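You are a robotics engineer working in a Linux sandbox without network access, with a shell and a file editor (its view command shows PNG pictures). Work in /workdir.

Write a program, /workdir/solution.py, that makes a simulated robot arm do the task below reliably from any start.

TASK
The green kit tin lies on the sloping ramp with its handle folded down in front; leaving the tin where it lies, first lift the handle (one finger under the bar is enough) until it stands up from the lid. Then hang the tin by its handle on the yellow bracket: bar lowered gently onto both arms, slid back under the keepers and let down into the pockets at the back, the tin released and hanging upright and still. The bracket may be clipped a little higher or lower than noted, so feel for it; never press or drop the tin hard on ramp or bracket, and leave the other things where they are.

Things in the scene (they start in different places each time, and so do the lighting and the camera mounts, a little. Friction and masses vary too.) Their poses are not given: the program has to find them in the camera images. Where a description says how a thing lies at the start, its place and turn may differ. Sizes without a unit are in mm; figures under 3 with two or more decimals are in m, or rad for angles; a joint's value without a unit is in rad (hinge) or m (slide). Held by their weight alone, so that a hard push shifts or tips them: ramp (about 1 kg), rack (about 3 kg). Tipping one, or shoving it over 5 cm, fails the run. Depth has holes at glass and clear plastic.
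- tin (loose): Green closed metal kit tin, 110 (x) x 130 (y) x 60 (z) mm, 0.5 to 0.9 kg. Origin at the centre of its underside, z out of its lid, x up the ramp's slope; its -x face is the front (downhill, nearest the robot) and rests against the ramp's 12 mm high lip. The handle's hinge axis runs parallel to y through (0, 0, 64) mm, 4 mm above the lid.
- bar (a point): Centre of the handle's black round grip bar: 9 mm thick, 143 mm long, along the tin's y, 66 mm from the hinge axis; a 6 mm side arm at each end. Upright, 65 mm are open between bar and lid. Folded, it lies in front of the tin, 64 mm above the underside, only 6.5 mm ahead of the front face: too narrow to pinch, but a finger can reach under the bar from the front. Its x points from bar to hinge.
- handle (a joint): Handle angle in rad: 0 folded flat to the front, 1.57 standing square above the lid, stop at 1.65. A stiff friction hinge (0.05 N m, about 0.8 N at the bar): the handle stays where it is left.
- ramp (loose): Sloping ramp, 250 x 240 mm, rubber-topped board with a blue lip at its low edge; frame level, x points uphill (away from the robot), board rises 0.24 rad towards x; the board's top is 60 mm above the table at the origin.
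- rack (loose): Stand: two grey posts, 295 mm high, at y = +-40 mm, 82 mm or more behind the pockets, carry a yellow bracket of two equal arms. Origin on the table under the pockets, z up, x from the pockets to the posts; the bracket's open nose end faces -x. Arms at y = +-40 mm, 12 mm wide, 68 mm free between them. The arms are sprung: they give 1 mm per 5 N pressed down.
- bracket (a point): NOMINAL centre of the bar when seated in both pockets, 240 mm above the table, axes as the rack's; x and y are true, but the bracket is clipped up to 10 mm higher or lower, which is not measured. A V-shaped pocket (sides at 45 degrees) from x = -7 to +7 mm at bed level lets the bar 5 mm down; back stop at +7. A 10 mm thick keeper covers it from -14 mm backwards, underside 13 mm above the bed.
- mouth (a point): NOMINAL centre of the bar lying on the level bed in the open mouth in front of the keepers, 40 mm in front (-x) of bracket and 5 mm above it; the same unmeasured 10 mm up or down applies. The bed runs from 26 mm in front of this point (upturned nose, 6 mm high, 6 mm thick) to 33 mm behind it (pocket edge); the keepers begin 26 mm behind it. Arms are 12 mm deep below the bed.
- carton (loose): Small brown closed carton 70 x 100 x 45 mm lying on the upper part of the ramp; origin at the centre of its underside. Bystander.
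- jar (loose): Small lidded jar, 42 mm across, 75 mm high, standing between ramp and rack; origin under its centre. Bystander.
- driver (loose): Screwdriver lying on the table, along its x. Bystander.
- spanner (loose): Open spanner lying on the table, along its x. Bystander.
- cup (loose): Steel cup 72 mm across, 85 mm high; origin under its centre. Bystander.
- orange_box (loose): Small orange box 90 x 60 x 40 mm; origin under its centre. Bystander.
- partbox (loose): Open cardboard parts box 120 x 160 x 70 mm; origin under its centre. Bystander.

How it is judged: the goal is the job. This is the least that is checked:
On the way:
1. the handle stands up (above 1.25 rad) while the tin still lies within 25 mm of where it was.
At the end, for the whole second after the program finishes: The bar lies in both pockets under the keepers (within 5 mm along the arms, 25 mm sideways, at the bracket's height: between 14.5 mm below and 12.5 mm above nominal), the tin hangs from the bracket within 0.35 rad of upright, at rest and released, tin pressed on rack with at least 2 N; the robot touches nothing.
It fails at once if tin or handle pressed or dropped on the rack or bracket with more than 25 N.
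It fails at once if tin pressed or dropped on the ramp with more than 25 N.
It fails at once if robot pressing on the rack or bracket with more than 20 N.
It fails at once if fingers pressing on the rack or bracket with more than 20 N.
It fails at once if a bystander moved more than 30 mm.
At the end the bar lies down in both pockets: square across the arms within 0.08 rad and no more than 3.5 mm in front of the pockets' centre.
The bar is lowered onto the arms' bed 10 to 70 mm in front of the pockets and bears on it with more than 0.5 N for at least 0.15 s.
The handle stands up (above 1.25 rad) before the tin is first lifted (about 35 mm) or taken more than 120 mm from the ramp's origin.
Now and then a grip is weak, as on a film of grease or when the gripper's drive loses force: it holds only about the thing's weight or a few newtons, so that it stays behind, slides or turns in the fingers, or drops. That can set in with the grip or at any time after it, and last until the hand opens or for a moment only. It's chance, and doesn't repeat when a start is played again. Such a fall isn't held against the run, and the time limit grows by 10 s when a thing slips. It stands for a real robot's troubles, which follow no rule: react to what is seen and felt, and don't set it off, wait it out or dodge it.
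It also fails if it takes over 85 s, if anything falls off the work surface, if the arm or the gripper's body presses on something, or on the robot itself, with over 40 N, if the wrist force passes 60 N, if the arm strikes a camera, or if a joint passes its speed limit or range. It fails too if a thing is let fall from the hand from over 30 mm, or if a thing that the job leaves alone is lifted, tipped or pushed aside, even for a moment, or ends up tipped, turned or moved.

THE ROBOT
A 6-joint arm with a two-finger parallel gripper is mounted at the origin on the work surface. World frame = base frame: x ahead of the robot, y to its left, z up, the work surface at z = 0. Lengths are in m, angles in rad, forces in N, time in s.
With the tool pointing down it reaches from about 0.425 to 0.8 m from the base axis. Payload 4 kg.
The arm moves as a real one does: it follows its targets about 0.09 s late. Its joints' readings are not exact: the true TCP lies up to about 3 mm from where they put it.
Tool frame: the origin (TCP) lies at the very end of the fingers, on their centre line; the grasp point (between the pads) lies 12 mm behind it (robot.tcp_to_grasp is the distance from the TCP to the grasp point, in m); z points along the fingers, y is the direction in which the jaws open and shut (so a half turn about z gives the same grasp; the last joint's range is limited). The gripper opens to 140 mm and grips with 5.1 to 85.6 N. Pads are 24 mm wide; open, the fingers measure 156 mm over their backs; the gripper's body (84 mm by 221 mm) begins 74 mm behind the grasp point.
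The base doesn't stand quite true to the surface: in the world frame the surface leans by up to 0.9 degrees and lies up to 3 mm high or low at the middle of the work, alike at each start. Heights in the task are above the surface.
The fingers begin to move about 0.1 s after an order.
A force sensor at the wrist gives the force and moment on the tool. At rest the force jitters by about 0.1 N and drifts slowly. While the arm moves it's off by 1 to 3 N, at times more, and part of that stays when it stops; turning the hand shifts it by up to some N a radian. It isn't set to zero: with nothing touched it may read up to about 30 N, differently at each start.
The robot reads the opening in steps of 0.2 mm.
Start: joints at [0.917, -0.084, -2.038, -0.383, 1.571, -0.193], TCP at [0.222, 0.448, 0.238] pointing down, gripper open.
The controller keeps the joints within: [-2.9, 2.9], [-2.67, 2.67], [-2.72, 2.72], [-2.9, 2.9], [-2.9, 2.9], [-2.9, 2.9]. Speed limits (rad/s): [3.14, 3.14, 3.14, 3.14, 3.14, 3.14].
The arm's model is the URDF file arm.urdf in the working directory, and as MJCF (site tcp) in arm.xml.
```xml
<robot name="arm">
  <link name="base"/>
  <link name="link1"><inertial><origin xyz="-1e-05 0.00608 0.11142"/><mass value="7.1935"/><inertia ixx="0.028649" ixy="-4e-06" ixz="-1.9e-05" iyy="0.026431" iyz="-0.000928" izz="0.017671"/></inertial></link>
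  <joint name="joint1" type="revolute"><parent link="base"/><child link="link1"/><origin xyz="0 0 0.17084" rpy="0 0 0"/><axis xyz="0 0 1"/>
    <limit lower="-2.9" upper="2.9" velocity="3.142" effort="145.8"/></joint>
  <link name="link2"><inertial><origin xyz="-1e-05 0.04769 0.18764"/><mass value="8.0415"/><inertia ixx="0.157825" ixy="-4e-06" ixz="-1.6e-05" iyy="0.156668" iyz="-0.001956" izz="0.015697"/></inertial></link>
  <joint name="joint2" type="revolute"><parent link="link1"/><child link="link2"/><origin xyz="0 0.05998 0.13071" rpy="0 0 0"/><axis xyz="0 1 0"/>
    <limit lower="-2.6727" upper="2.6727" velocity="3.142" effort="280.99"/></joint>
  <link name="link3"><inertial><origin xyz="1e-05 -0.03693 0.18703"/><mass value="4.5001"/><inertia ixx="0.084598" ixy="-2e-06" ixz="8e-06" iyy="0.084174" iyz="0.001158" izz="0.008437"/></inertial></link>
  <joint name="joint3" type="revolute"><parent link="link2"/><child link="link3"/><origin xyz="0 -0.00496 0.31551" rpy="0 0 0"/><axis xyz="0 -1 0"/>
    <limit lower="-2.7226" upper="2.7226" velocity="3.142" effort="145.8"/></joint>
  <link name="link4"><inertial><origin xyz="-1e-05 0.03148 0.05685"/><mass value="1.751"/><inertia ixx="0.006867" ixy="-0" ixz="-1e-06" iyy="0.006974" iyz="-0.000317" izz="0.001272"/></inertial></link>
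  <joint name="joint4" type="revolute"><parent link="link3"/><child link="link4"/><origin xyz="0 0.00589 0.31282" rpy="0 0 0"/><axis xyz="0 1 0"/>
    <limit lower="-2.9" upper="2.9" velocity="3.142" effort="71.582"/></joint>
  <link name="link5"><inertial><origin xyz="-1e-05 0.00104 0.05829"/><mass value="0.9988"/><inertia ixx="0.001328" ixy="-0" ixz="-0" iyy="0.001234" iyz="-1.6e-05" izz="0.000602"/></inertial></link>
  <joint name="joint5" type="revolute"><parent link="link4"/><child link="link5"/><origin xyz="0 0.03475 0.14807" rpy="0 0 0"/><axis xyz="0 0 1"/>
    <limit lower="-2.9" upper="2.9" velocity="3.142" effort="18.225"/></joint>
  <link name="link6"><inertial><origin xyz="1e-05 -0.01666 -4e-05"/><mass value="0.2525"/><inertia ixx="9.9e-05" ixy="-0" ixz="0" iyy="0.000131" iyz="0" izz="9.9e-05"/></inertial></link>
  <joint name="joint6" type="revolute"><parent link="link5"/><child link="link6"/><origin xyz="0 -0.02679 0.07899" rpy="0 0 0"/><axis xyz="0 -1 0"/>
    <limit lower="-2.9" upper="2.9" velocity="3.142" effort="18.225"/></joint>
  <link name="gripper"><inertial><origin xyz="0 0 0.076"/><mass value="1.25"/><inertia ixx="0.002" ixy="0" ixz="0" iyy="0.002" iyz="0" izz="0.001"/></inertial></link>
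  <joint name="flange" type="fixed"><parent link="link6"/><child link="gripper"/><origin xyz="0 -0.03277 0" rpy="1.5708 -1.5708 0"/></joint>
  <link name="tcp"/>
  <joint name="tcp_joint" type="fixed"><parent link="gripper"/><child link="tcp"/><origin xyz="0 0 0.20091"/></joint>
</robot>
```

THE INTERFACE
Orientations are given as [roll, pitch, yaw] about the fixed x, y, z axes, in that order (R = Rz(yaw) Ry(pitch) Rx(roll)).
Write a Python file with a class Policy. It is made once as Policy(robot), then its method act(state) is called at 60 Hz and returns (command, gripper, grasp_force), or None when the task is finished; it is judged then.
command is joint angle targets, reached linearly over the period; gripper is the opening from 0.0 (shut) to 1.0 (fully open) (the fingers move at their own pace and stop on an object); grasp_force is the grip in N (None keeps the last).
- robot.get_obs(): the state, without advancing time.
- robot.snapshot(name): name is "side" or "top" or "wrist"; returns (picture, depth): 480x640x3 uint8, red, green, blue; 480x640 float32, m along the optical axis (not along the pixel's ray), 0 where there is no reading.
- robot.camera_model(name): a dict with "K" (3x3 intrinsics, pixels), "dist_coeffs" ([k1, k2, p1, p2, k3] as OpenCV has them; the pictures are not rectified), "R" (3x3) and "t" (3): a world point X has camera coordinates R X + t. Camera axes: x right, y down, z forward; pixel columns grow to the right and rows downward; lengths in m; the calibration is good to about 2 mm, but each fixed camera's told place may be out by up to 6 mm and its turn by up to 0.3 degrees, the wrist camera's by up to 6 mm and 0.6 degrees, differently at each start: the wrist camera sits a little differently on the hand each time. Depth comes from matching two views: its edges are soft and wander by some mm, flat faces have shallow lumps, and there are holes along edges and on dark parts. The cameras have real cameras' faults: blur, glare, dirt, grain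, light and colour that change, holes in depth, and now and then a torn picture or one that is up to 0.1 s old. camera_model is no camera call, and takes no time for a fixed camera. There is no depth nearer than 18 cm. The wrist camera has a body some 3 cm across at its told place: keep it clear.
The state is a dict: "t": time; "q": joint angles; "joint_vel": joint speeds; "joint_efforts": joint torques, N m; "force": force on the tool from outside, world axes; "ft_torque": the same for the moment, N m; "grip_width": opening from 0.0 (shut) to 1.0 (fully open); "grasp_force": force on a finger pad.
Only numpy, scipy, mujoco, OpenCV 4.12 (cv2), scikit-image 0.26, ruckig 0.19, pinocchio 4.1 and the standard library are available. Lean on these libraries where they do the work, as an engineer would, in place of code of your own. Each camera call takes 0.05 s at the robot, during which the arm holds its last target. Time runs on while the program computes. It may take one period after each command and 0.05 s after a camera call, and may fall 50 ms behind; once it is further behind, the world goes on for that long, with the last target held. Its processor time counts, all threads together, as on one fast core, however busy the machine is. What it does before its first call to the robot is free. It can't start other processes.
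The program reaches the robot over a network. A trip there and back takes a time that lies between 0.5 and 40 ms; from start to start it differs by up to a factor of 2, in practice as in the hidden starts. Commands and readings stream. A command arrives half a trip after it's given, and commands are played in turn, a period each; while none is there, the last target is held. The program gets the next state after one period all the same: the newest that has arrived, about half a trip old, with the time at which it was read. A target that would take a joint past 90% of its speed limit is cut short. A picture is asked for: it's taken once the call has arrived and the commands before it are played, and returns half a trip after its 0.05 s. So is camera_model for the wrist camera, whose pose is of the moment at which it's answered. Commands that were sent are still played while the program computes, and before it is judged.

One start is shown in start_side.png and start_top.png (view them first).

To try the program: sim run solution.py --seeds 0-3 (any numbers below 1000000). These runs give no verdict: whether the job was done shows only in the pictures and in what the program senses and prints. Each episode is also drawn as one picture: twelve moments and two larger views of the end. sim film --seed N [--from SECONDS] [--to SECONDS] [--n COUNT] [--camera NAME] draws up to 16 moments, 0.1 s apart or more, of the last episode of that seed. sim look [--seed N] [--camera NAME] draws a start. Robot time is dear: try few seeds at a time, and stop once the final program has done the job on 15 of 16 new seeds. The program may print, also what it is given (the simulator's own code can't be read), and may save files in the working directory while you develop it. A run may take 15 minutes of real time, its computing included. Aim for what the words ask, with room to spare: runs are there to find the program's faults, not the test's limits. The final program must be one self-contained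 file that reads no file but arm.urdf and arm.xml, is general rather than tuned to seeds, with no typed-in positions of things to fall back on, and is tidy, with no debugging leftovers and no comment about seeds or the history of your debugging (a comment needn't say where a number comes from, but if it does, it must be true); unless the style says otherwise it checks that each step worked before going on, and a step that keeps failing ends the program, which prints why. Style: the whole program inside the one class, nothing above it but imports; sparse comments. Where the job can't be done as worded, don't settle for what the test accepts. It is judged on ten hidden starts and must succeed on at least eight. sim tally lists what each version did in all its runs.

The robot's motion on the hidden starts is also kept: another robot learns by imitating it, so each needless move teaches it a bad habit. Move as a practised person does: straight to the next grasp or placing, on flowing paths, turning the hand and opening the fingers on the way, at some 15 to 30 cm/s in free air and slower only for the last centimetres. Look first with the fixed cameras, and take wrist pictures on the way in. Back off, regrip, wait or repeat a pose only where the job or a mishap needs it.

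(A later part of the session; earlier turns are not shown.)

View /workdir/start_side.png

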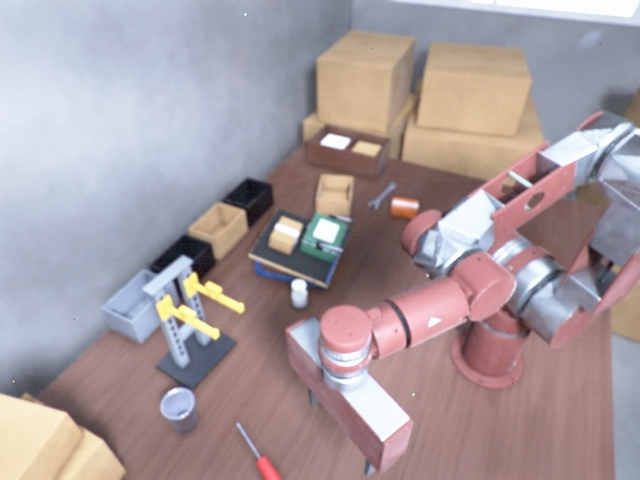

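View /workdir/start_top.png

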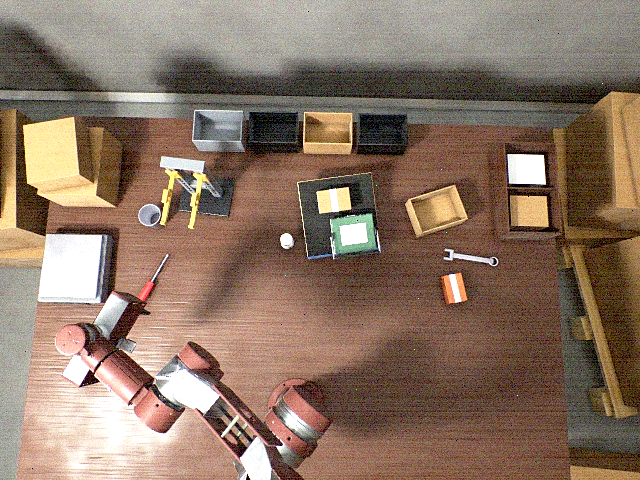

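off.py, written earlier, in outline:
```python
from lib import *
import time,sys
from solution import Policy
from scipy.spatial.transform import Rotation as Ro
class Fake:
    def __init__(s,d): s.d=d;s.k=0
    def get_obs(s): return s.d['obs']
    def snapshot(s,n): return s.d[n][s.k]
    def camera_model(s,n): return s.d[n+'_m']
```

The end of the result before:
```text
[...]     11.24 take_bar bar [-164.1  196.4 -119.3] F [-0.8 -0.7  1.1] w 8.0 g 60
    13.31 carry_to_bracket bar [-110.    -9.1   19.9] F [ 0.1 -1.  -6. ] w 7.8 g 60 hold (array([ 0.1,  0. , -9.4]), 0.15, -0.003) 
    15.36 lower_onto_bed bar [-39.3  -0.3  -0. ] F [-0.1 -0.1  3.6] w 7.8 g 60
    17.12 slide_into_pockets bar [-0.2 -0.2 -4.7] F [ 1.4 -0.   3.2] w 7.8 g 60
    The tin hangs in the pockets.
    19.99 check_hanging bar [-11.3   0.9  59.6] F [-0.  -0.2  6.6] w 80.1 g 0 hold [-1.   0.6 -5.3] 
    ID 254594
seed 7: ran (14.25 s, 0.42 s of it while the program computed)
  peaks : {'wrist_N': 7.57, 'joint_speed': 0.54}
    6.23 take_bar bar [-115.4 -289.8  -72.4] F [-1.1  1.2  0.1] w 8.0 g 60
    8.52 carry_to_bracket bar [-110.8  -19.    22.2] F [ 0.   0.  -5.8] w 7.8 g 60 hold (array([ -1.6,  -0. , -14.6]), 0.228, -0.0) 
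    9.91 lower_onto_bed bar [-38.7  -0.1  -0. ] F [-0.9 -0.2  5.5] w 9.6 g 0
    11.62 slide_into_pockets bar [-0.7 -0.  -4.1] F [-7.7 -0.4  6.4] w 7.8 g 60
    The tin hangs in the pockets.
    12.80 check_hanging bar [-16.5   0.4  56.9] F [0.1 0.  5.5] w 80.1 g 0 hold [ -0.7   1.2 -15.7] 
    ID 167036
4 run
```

```bash
cd /workdir; grep -v -E "peaks|printed" last.txt | cut -c1-170 | awk 'NR<150'; ls pics | tail -8
```

```bash
cd /workdir; sim film --seed 4 --from 4.2 --to 10.2 --n 16 --camera wrist;  sim film --seed 5 --from 6.4 --to 9.4 --n 16 --camera wrist
```

```text
seed 4: ran (19.31 s, 0.57 s of it while the program computed)
     rack [601.2, -189.9, 233.1, 0.007, -0.005, -0.116] moved [ 0.4 -0.5  3. ]
     tin ([537.2, 365.0, 45.5, -0.01, -0.232, 0.108], -0.0)
     tin ([540.8, 372.2, 51.2, -0.004, -0.25, 0.132], 0.16)
    1.94 approach_tin bar [-178.6  518.1  -55.7] F [ 0.1 -0.3  0.8] w 140.0 g 0 hold  
    4.36 take_bar bar [-160.6  535.8  -64.5] F [-1.7 -0.3  0.1] w 8.0 g 60 hold  
    5.2 s: the bar slipped out of the fingers
     tin ([539.7, 370.4, 50.7, -0.0, -0.249, 0.134], 1.6)
     tin ([568.9, 374.2, 58.5, 0.003, 0.011, 0.124], 0.7)
    7.49 find_tin_again bar [-186.2  519.2   -5.5] F [-0.4  0.8 -1.1] w 140.0 g 0 hold  
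    9.67 take_bar bar [-99.2 548.5 -53.5] F [-2.  -0.3  1.7] w 7.1 g 60 hold  
     rack [604.3, -182.5, 242.7, -0.0, -0.005, -0.128] moved [-0.5  0.1  3.9]
     tin ([470.6, -175.7, 150.4, 0.001, 0.122, -0.109], 1.44)
     tin ([470.5, -175.3, 150.4, 0.001, 0.125, -0.1], 1.63)
    12.88 carry_to_bracket bar [-112.7   -9.9   36.6] F [ 0.3 -0.3 -5.7] w 6.9 g 60 hold (array([ -0.3,  -0. , -27.4]), 0.427, -0.001) 
    14.96 lower_onto_bed bar [-39.4  -0.2  -0. ] F [-0.3 -0.7  3.7] w 6.9 g 60 hold  
    16.68 slide_into_pockets bar [-0.3 -0.2 -4.1] F [ 1.2 -1.   3.3] w 6.9 g 60 hold  
    17.66 let_go bar [-27.4   0.2  55.2] F [ 0.5 -1.   6.4] w 79.9 g 0 hold  
     rack [604.4, -183.9, 240.6, -0.0, -0.005, -0.126] moved [ 0.2 -1.4 -1.4]
     tin ([606.1, -182.7, 105.5, -0.004, -0.056, -0.125], 1.65)
     tin ([606.2, -182.8, 105.5, -0.004, -0.055, -0.124], 1.65)
     rack [604.8, -184.0, 241.6, -0.0, -0.005, -0.126] moved [0.4 0.  1. ]
     tin ([607.6, -183.0, 106.6, -0.006, -0.058, -0.124], 1.64)
     tin ([607.6, -183.0, 106.6, -0.005, -0.058, -0.123], 1.64)
    The tin hangs in the pockets.
    17.84 check_hanging bar [-28.6   1.5  54. ] F [-0.5 -0.9  6.5] w 80.1 g 0 hold [-0.3  2.  -5.2] 
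    ID 203431
seed 5: ran (10.41 s, 0.46 s of it while the program computed)
     rack [615.2, 144.6, 232.9, 0.009, -0.007, -0.2] moved [2.1 0.7 0.3]
     tin ([523.0, -120.7, 44.8, 0.005, -0.244, -0.001], -0.02)
     tin ([523.6, -119.6, 47.1, 0.003, -0.252, 0.027], 0.07)
    3.58 approach_tin bar [ -85.8 -298.8  -44.5] F [-0.3 -0.3 -0.4] w 140.0 g 0 hold  
    6.42 take_bar bar [ -70.4 -286.9  -59.3] F [ 0.1 -0.2 -0.4] w 8.0 g 60 hold  
    7.6 s: the bar slipped out of the fingers
     tin ([562.3, -79.7, -4.7, 0.012, -0.252, -0.009], 2.55)
    Giving up: the handle has folded away from the robot
    ID 208776
seed 6: ran (21.52 s, 1.39 s of it while the program computed)
     rack [593.5, -166.6, 249.4, 0.004, -0.008, -0.063] moved [-0.   3.9  2.2]
     tin ([470.6, 217.1, 49.4, -0.026, -0.219, 0.198], -0.07)
     tin ([472.6, 221.6, 49.9, -0.003, -0.249, 0.193], 0.06)
    2.15 approach_tin bar [-192.6  354.5  -56.2] F [-0.5  0.4  0.1] w 140.0 g 0 hold  
    5.21 take_bar bar [-180.1  367.   -73.8] F [-1.3 -0.3  0.2] w 8.0 g 60 hold  
    7.1 s: the bar slipped out of the fingers
     tin ([444.4, 43.4, -0.9, 0.002, 0.0, -0.041], 0.95)
     tin ([446.1, 44.9, -0.1, 0.002, -0.002, -0.04], 0.95)
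    9.51 find_tin_again bar [-178.1  186.6  -54.9] F [-0.8  1.7  0.4] w 140.0 g 0 hold  
    11.24 take_bar bar [-164.1  196.4 -119.3] F [-0.8 -0.7  1.1] w 8.0 g 60 hold  
     rack [596.2, -159.6, 251.9, 0.002, -0.008, -0.06] moved [0.5 2.6 2. ]
     tin ([496.7, -162.6, 145.5, 0.001, -0.003, -0.063], 1.7)
     tin ([509.8, -163.3, 145.4, 0.002, -0.004, -0.066], 1.2)
    13.31 carry_to_bracket bar [-110.    -9.1   19.9] F [ 0.1 -1.  -6. ] w 7.8 g 60 hold (array([ 0.1,  0. , -9.4]), 0.15, -0.003) 
    15.36 lower_onto_bed bar [-39.3  -0.3  -0. ] F [-0.1 -0.1  3.6] w 7.8 g 60 hold  
    17.12 slide_into_pockets bar [-0.2 -0.2 -4.7] F [ 1.4 -0.   3.2] w 7.8 g 60 hold  
    18.09 let_go bar [-10.2   0.   59.9] F [ 0.3 -0.3  6.2] w 79.9 g 0 hold  
     rack [596.1, -160.8, 249.7, 0.002, -0.008, -0.06] moved [-0.  -1.3 -1.3]
     tin ([588.8, -159.5, 116.1, 0.0, 0.211, -0.062], 1.26)
     tin ([588.7, -159.5, 116.1, 0.001, 0.212, -0.063], 1.26)
     rack [596.5, -161.1, 250.5, 0.002, -0.008, -0.063] moved [ 0.4 -0.3  0.8]
     tin ([581.1, -159.2, 117.6, -0.0, 0.275, -0.059], 1.26)
     tin ([581.0, -159.2, 117.6, 0.0, 0.276, -0.059], 1.26)
     rack [596.6, -161.0, 250.4, 0.002, -0.008, -0.062] moved [ 0.1  0.2 -0. ]
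     tin ([594.7, -159.9, 116.7, 0.001, 0.166, -0.059], 1.27)
     tin ([594.9, -160.0, 116.7, 0.002, 0.167, -0.06], 1.26)
     rack [596.9, -160.9, 250.6, 0.002, -0.008, -0.057] moved [0.3 0.1 0.1]
     tin ([596.0, -160.2, 116.8, 0.001, 0.159, -0.061], 1.26)
     tin ([595.8, -160.2, 116.8, -0.001, 0.159, -0.06], 1.26)
     rack [596.5, -161.0, 250.5, 0.002, -0.008, -0.062] moved [-0.4 -0.1 -0.1]
     tin ([586.6, -159.5, 117.1, 0.001, 0.231, -0.06], 1.26)
     tin ([586.6, -159.5, 117.1, 0.001, 0.231, -0.06], 1.26)
     rack [596.7, -160.9, 250.5, 0.002, -0.008, -0.062] moved [0.1 0.1 0. ]
     tin ([590.2, -159.7, 116.8, 0.001, 0.202, -0.062], 1.26)
     tin ([590.0, -159.7, 116.9, 0.001, 0.202, -0.059], 1.27)
     rack [596.6, -160.9, 250.5, 0.002, -0.008, -0.058] moved [-0.1 -0.   0. ]
     tin ([592.9, -160.1, 116.8, 0.0, 0.181, -0.062], 1.26)
     tin ([592.9, -160.0, 116.7, 0.001, 0.181, -0.06], 1.26)
     rack [596.8, -161.0, 250.5, 0.002, -0.008, -0.06] moved [ 0.2 -0.  -0.1]
     tin ([591.2, -159.8, 116.7, 0.0, 0.196, -0.059], 1.26)
     tin ([591.0, -159.8, 116.7, 0.0, 0.196, -0.059], 1.26)
     rack [596.8, -160.9, 250.5, 0.002, -0.008, -0.059] moved [0.  0.1 0.1]
     tin ([592.2, -159.8, 116.8, 0.001, 0.187, -0.058], 1.26)
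     tin ([592.1, -160.0, 116.8, 0.0, 0.186, -0.06], 1.26)
     rack [596.8, -160.9, 250.5, 0.002, -0.008, -0.058] moved [-0.   0.  -0.1]
     tin ([591.4, -159.8, 116.8, 0.0, 0.194, -0.06], 1.26)
     tin ([591.3, -159.8, 116.8, 0.0, 0.193, -0.059], 1.26)
     rack [596.9, -160.8, 250.5, 0.002, -0.008, -0.058] moved [0.1 0.1 0. ]
     tin ([591.8, -160.0, 116.8, -0.001, 0.189, -0.062], 1.26)
     tin ([591.9, -159.9, 116.8, -0.0, 0.19, -0.061], 1.26)
    The tin hangs in the pockets.
    19.99 check_hanging bar [-11.3   0.9  59.6] F [-0.  -0.2  6.6] w 80.1 g 0 hold [-1.   0.6 -5.3] 
    ID 254594
seed 7: ran (14.25 s, 0.42 s of it while the program computed)
     rack [590.5, 168.1, 248.8, 0.004, -0.013, 0.198] moved [ 1.7 -2.1  0.2]
     tin ([569.4, -140.2, 47.8, 0.001, -0.252, -0.001], -0.07)
     tin ([569.3, -141.4, 48.0, -0.006, -0.254, -0.016], 0.0)
    3.61 approach_tin bar [-135.1 -295.2  -56.7] F [-0.5  0.2 -0.1] w 140.0 g 0 hold  
    6.23 take_bar bar [-115.4 -289.8  -72.4] F [-1.1  1.2  0.1] w 8.0 g 60 hold  
     rack [590.3, 170.8, 253.5, -0.005, -0.013, 0.156] moved [0.8 3.9 4.4]
     tin ([486.5, 135.9, 144.5, 0.002, 0.001, 0.205], 0.5)
     tin ([486.5, 135.9, 144.4, 0.002, 0.001, 0.204], 0.5)
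    8.52 carry_to_bracket bar [-110.8  -19.    22.2] F [ 0.   0.  -5.8] w 7.8 g 60 hold (array([ -1.6,  -0. , -14.6]), 0.228, -0.0) 
    9.91 lower_onto_bed bar [-38.7  -0.1  -0. ] F [-0.9 -0.2  5.5] w 9.6 g 0 hold  
    11.62 slide_into_pockets bar [-0.7 -0.  -4.1] F [-7.7 -0.4  6.4] w 7.8 g 60 hold  
    12.59 let_go bar [-15.    0.1  59.1] F [ 0.  -0.2  4.3] w 79.9 g 0 hold  
     rack [590.9, 170.1, 261.6, -0.005, -0.013, 0.132] moved [ 0.6 -0.8  0.5]
     tin ([592.7, 170.8, 116.1, -0.007, 0.007, 0.162], 1.53)
     tin ([592.8, 171.0, 116.0, -0.006, 0.007, 0.16], 1.53)
     rack [591.4, 170.3, 262.4, -0.005, -0.013, 0.124] moved [0.5 0.1 0.8]
     tin ([593.4, 171.0, 116.8, -0.006, 0.005, 0.158], 1.52)
     tin ([593.3, 171.0, 116.8, -0.005, 0.005, 0.157], 1.52)
    The tin hangs in the pockets.
    12.80 check_hanging bar [-16.5   0.4  56.9] F [0.1 0.  5.5] w 80.1 g 0 hold [ -0.7   1.2 -15.7] 
    ID 167036
seed 4 drawn, picture: /workdir/pics/film_30_4.png
seed 5 drawn, picture: /workdir/pics/film_30_5.png
seed 6 drawn, picture: /workdir/pics/film_30_6.png
seed 7 drawn, picture: /workdir/pics/film_30_7.png
4 run
h.png
part_0_3.png
r.png
s.png
t.png
t0.png
t1.png
w.png
```

```text
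picture: /workdir/pics/part_1_4.png
picture: /workdir/pics/part_2_5.png
```

View /workdir/pics/part_1_4.png

View /workdir/pics/part_2_5.png

View /workdir/pics/film_30_6.png

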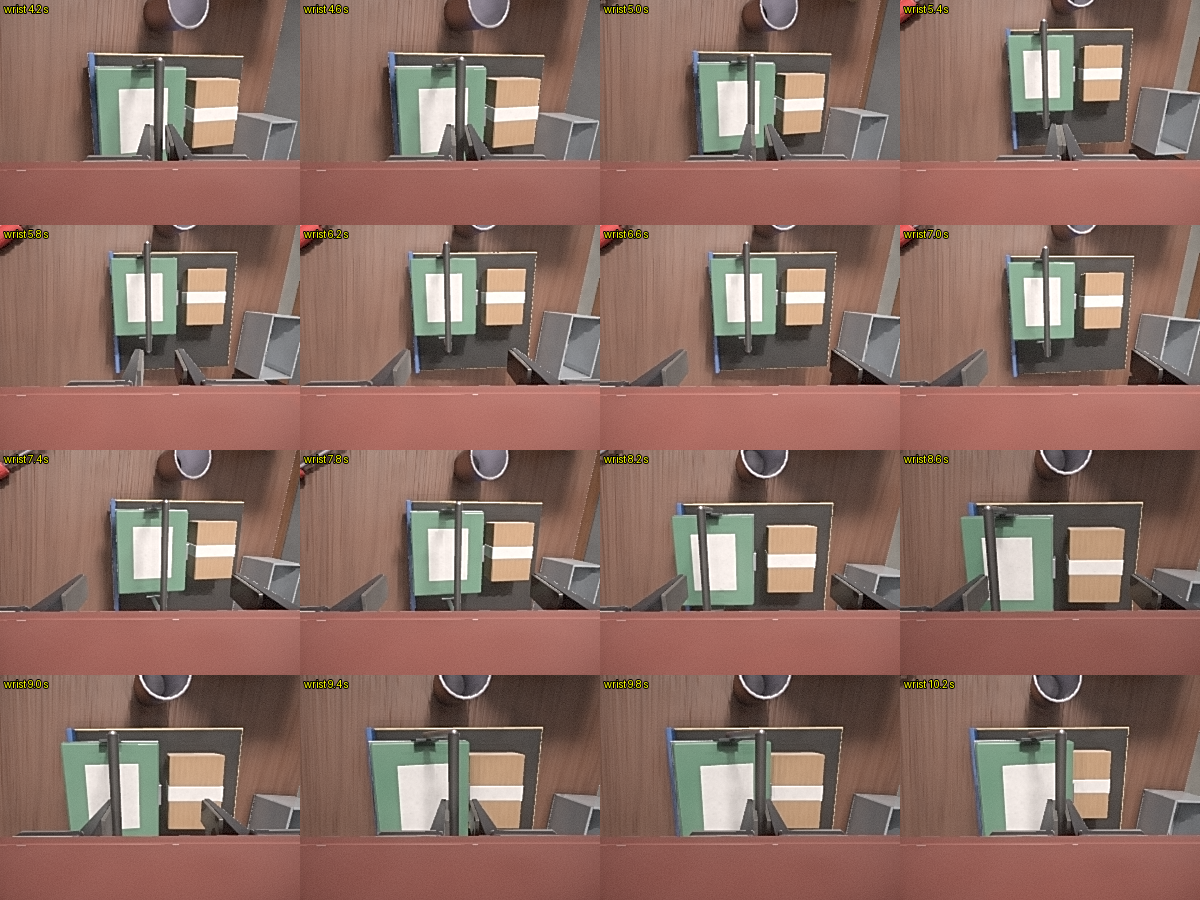

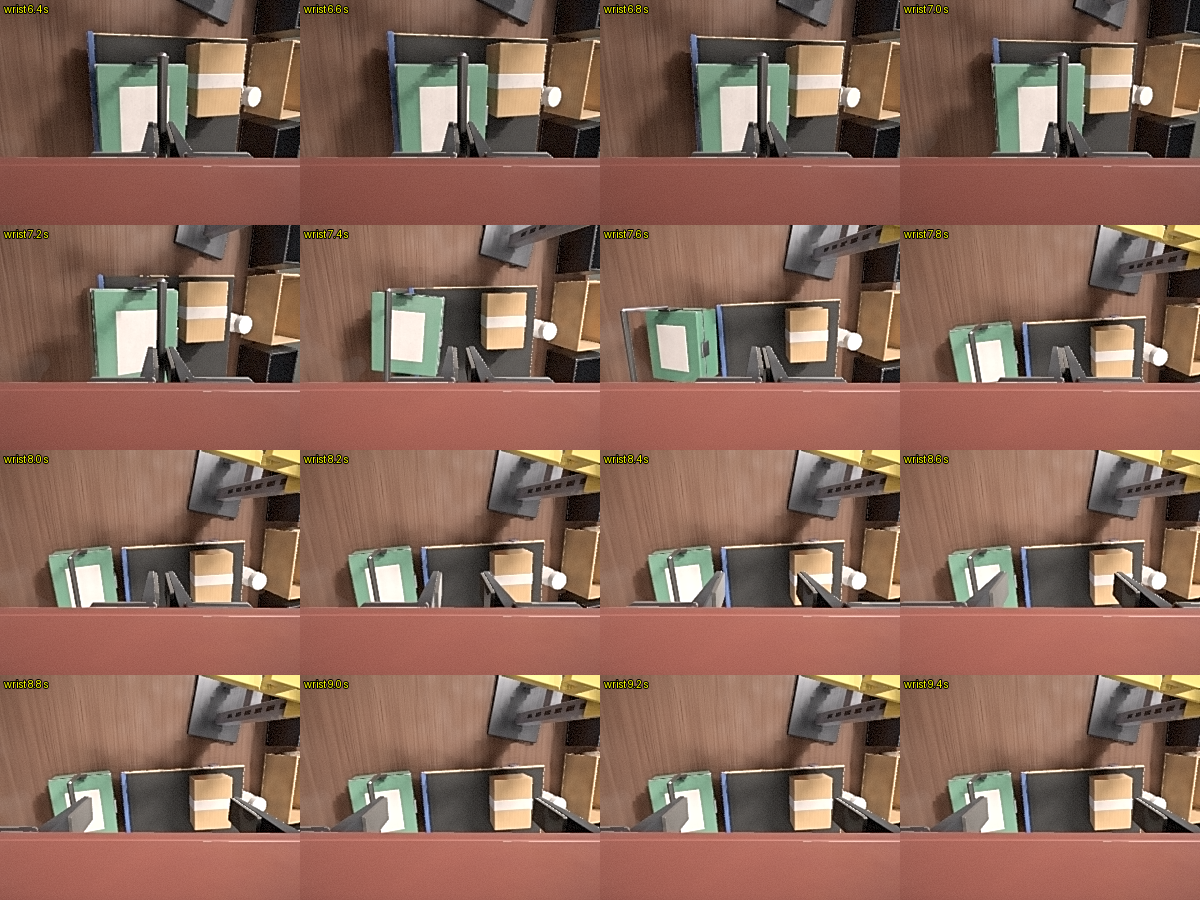

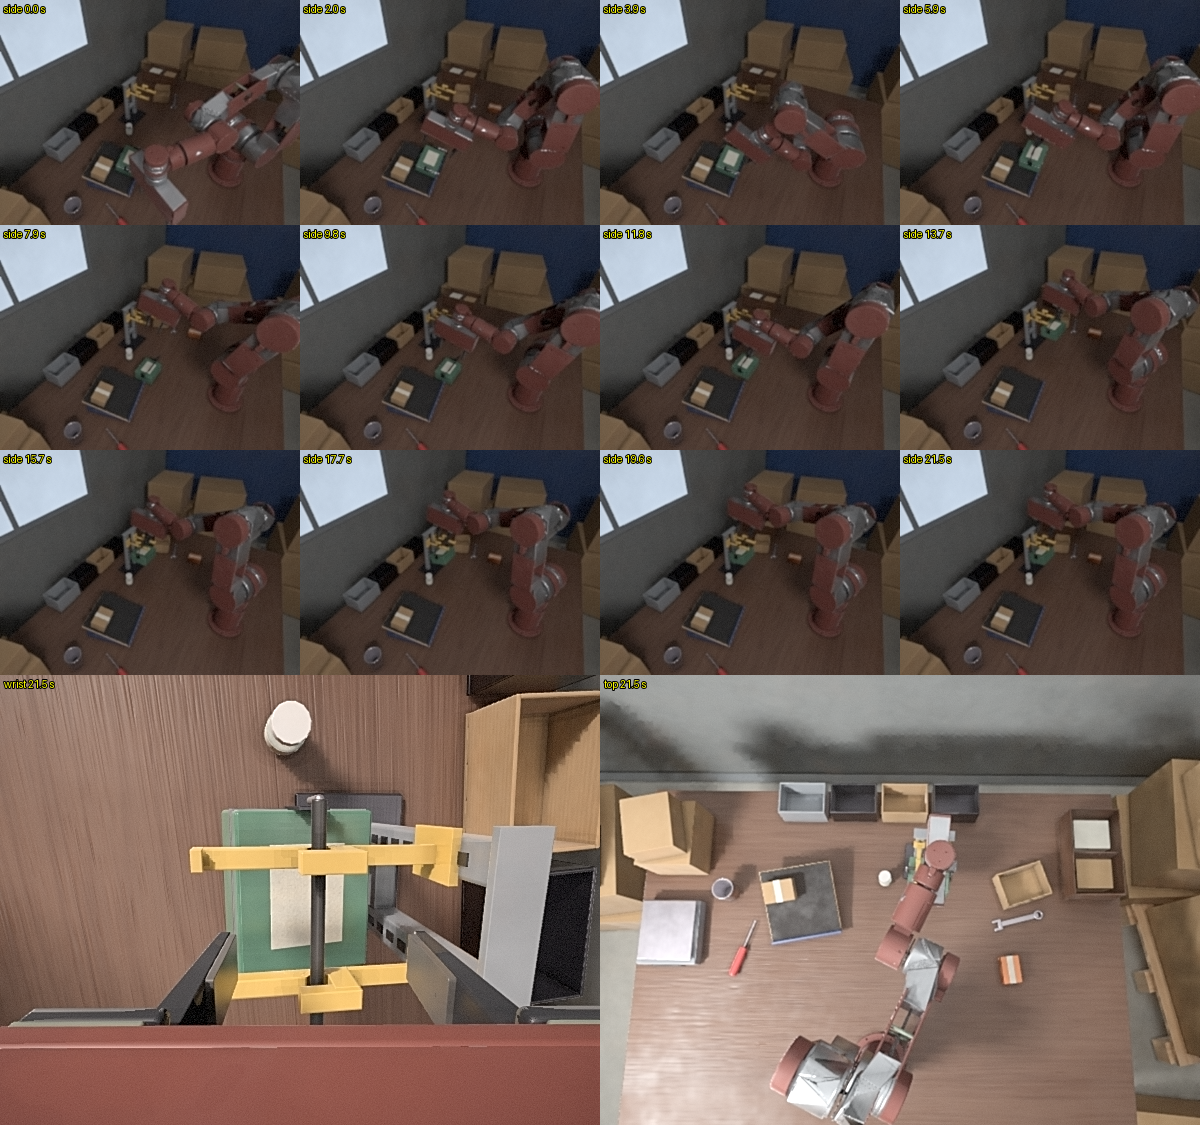

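```bash
cd /workdir; mkdir -p keep; cp data/r203431.pkl keep/a.pkl; cp data/r208776.pkl keep/b.pkl; cp data/r254594.pkl keep/c.pkl; cp data/r167036.pkl keep/d.pkl
cat > rep.py <<'E'
from off import *
class Replay:
    def __init__(s,f):
        s.log,s.pics,s.models,s.ev=pickle.load(open(f,'rb'));s.i=-1;s.o=s.log[0][0]
    def get_obs(s): return s.o
    def camera_model(s,n): s.o=s.models[n][1] if n=='wrist' else s.o;return s.models[n][0]
    def snapshot(s,n): s.i+=1;assert s.pics[s.i][0]==n;s.o=s.pics[s.i][2];return s.pics[s.i][1]
def load(f):
    r=Replay(f);p=Policy(r);p.survey();return r,p
def look(r,p,i): r.i=i-1;return p.look(r.pics[i][0])
E
cat > t1.py <<'E'
from rep import *
r,p=load('keep/a.pkl')
print([(e[0],e[1]) for e in r.ev])
e=[e for e in r.ev if e[0]=='tin'];print(show(e[3][2]),e[3][3]);p.tin=e[2][4][0]
P,g=look(r,p,e[3][1]);near=(abs(p.local(p.tin,P)-[0,0,.09])<[.1,.1,.05]).all(1);P,g=P[near],g[near]
Q=P[p.one_per_cell(P,.003)]
for s in Q[p.one_per_cell(Q,.03)]:
    o=p.flat_patch(Q,s,.003)
    if o: print(s,show(o[0]),o[1])
L=p.local(p.tin,P)
x=r.pics[e[3][1]][1]
cv2.imwrite('pics/t.png',np.hstack([plot(L,0,0,1,(-.1,.1),(-.08,.08),3000),np.where(x[1][...,None]>0,cm(x[1],.17,.4),0)]))
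E
python t1.py
```

View /workdir/pics/t.png

```text
[('rack', 0), ('tin', 0), ('tin', 2), ('tin', 3), ('tin', 4), ('rack', 5), ('tin', 5), ('tin', 5), ('rack', 6), ('tin', 6), ('tin', 6), ('rack', 7), ('tin', 7), ('tin', 7)]
[569.409 376.011  56.365  -0.002   0.057   0.084] 0.7068583470577035
[0.4792 0.328  0.0842] [497.568 364.781 102.051  -0.001  -0.27    0.13 ] [0.0509 0.1297]
[0.4788 0.3204 0.0946] [497.564 364.76  102.054  -0.001  -0.271   0.13 ] [0.0509 0.1297]
[0.4783 0.3331 0.0862] [497.566 364.78  102.052  -0.001  -0.27    0.13 ] [0.0509 0.1297]
[0.4764 0.3375 0.0919] [497.568 364.76  102.056  -0.001  -0.27    0.13 ] [0.0509 0.1297]
[0.4739 0.3708 0.0835] [497.551 364.778 102.085  -0.001  -0.27    0.13 ] [0.0509 0.1297]
[0.4709 0.3875 0.0951] [497.564 364.76  102.054  -0.001  -0.271   0.13 ] [0.0509 0.1297]
[0.468  0.4022 0.0957] [497.567 364.78  102.05   -0.001  -0.27    0.13 ] [0.0509 0.1297]
[0.4803 0.3327 0.0958] [497.569 364.781 102.051  -0.001  -0.27    0.13 ] [0.0509 0.1297]
[0.4812 0.3622 0.098 ] [497.567 364.76  102.055  -0.001  -0.27    0.13 ] [0.0509 0.1297]
[0.4808 0.3929 0.0984] [497.569 364.781 102.051  -0.001  -0.27    0.13 ] [0.0509 0.1297]
[0.482  0.4214 0.0982] [497.375 365.39  102.475  -0.002  -0.268   0.13 ] [0.0509 0.131 ]
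[0.5102 0.3043 0.1021] [497.565 364.78  102.053  -0.001  -0.27    0.13 ] [0.0509 0.1297]
[0.5104 0.3328 0.1053] [497.566 364.787 102.064  -0.001  -0.268   0.13 ] [0.0509 0.1297]
[0.5112 0.3624 0.1059] [497.561 364.796 102.064  -0.001  -0.269   0.13 ] [0.0509 0.1297]
[0.5111 0.3924 0.108 ] [497.561 364.796 102.065  -0.001  -0.269   0.13 ] [0.0509 0.1297]
[0.5109 0.4225 0.1064] [497.562 364.796 102.047  -0.001  -0.269   0.13 ] [0.0509 0.1297]
[0.5517 0.3449 0.12  ] [583.884 377.548 115.894  -0.01    0.05    0.138] [0.0738 0.1279]
[0.5428 0.3832 0.1252] [580.74  377.115 115.815  -0.002   0.057   0.084] [0.0695 0.1257]
[0.5451 0.4008 0.1188] [587.276 368.497 118.001   0.001   0.01    0.137] [0.0777 0.1111]
[0.5426 0.3956 0.125 ] [584.276 376.72  115.846   0.012   0.049   0.132] [0.0742 0.1263]
[0.5756 0.4167 0.1166] [589.134 371.042 117.976  -0.007   0.068   0.129] [0.0713 0.1115]
```

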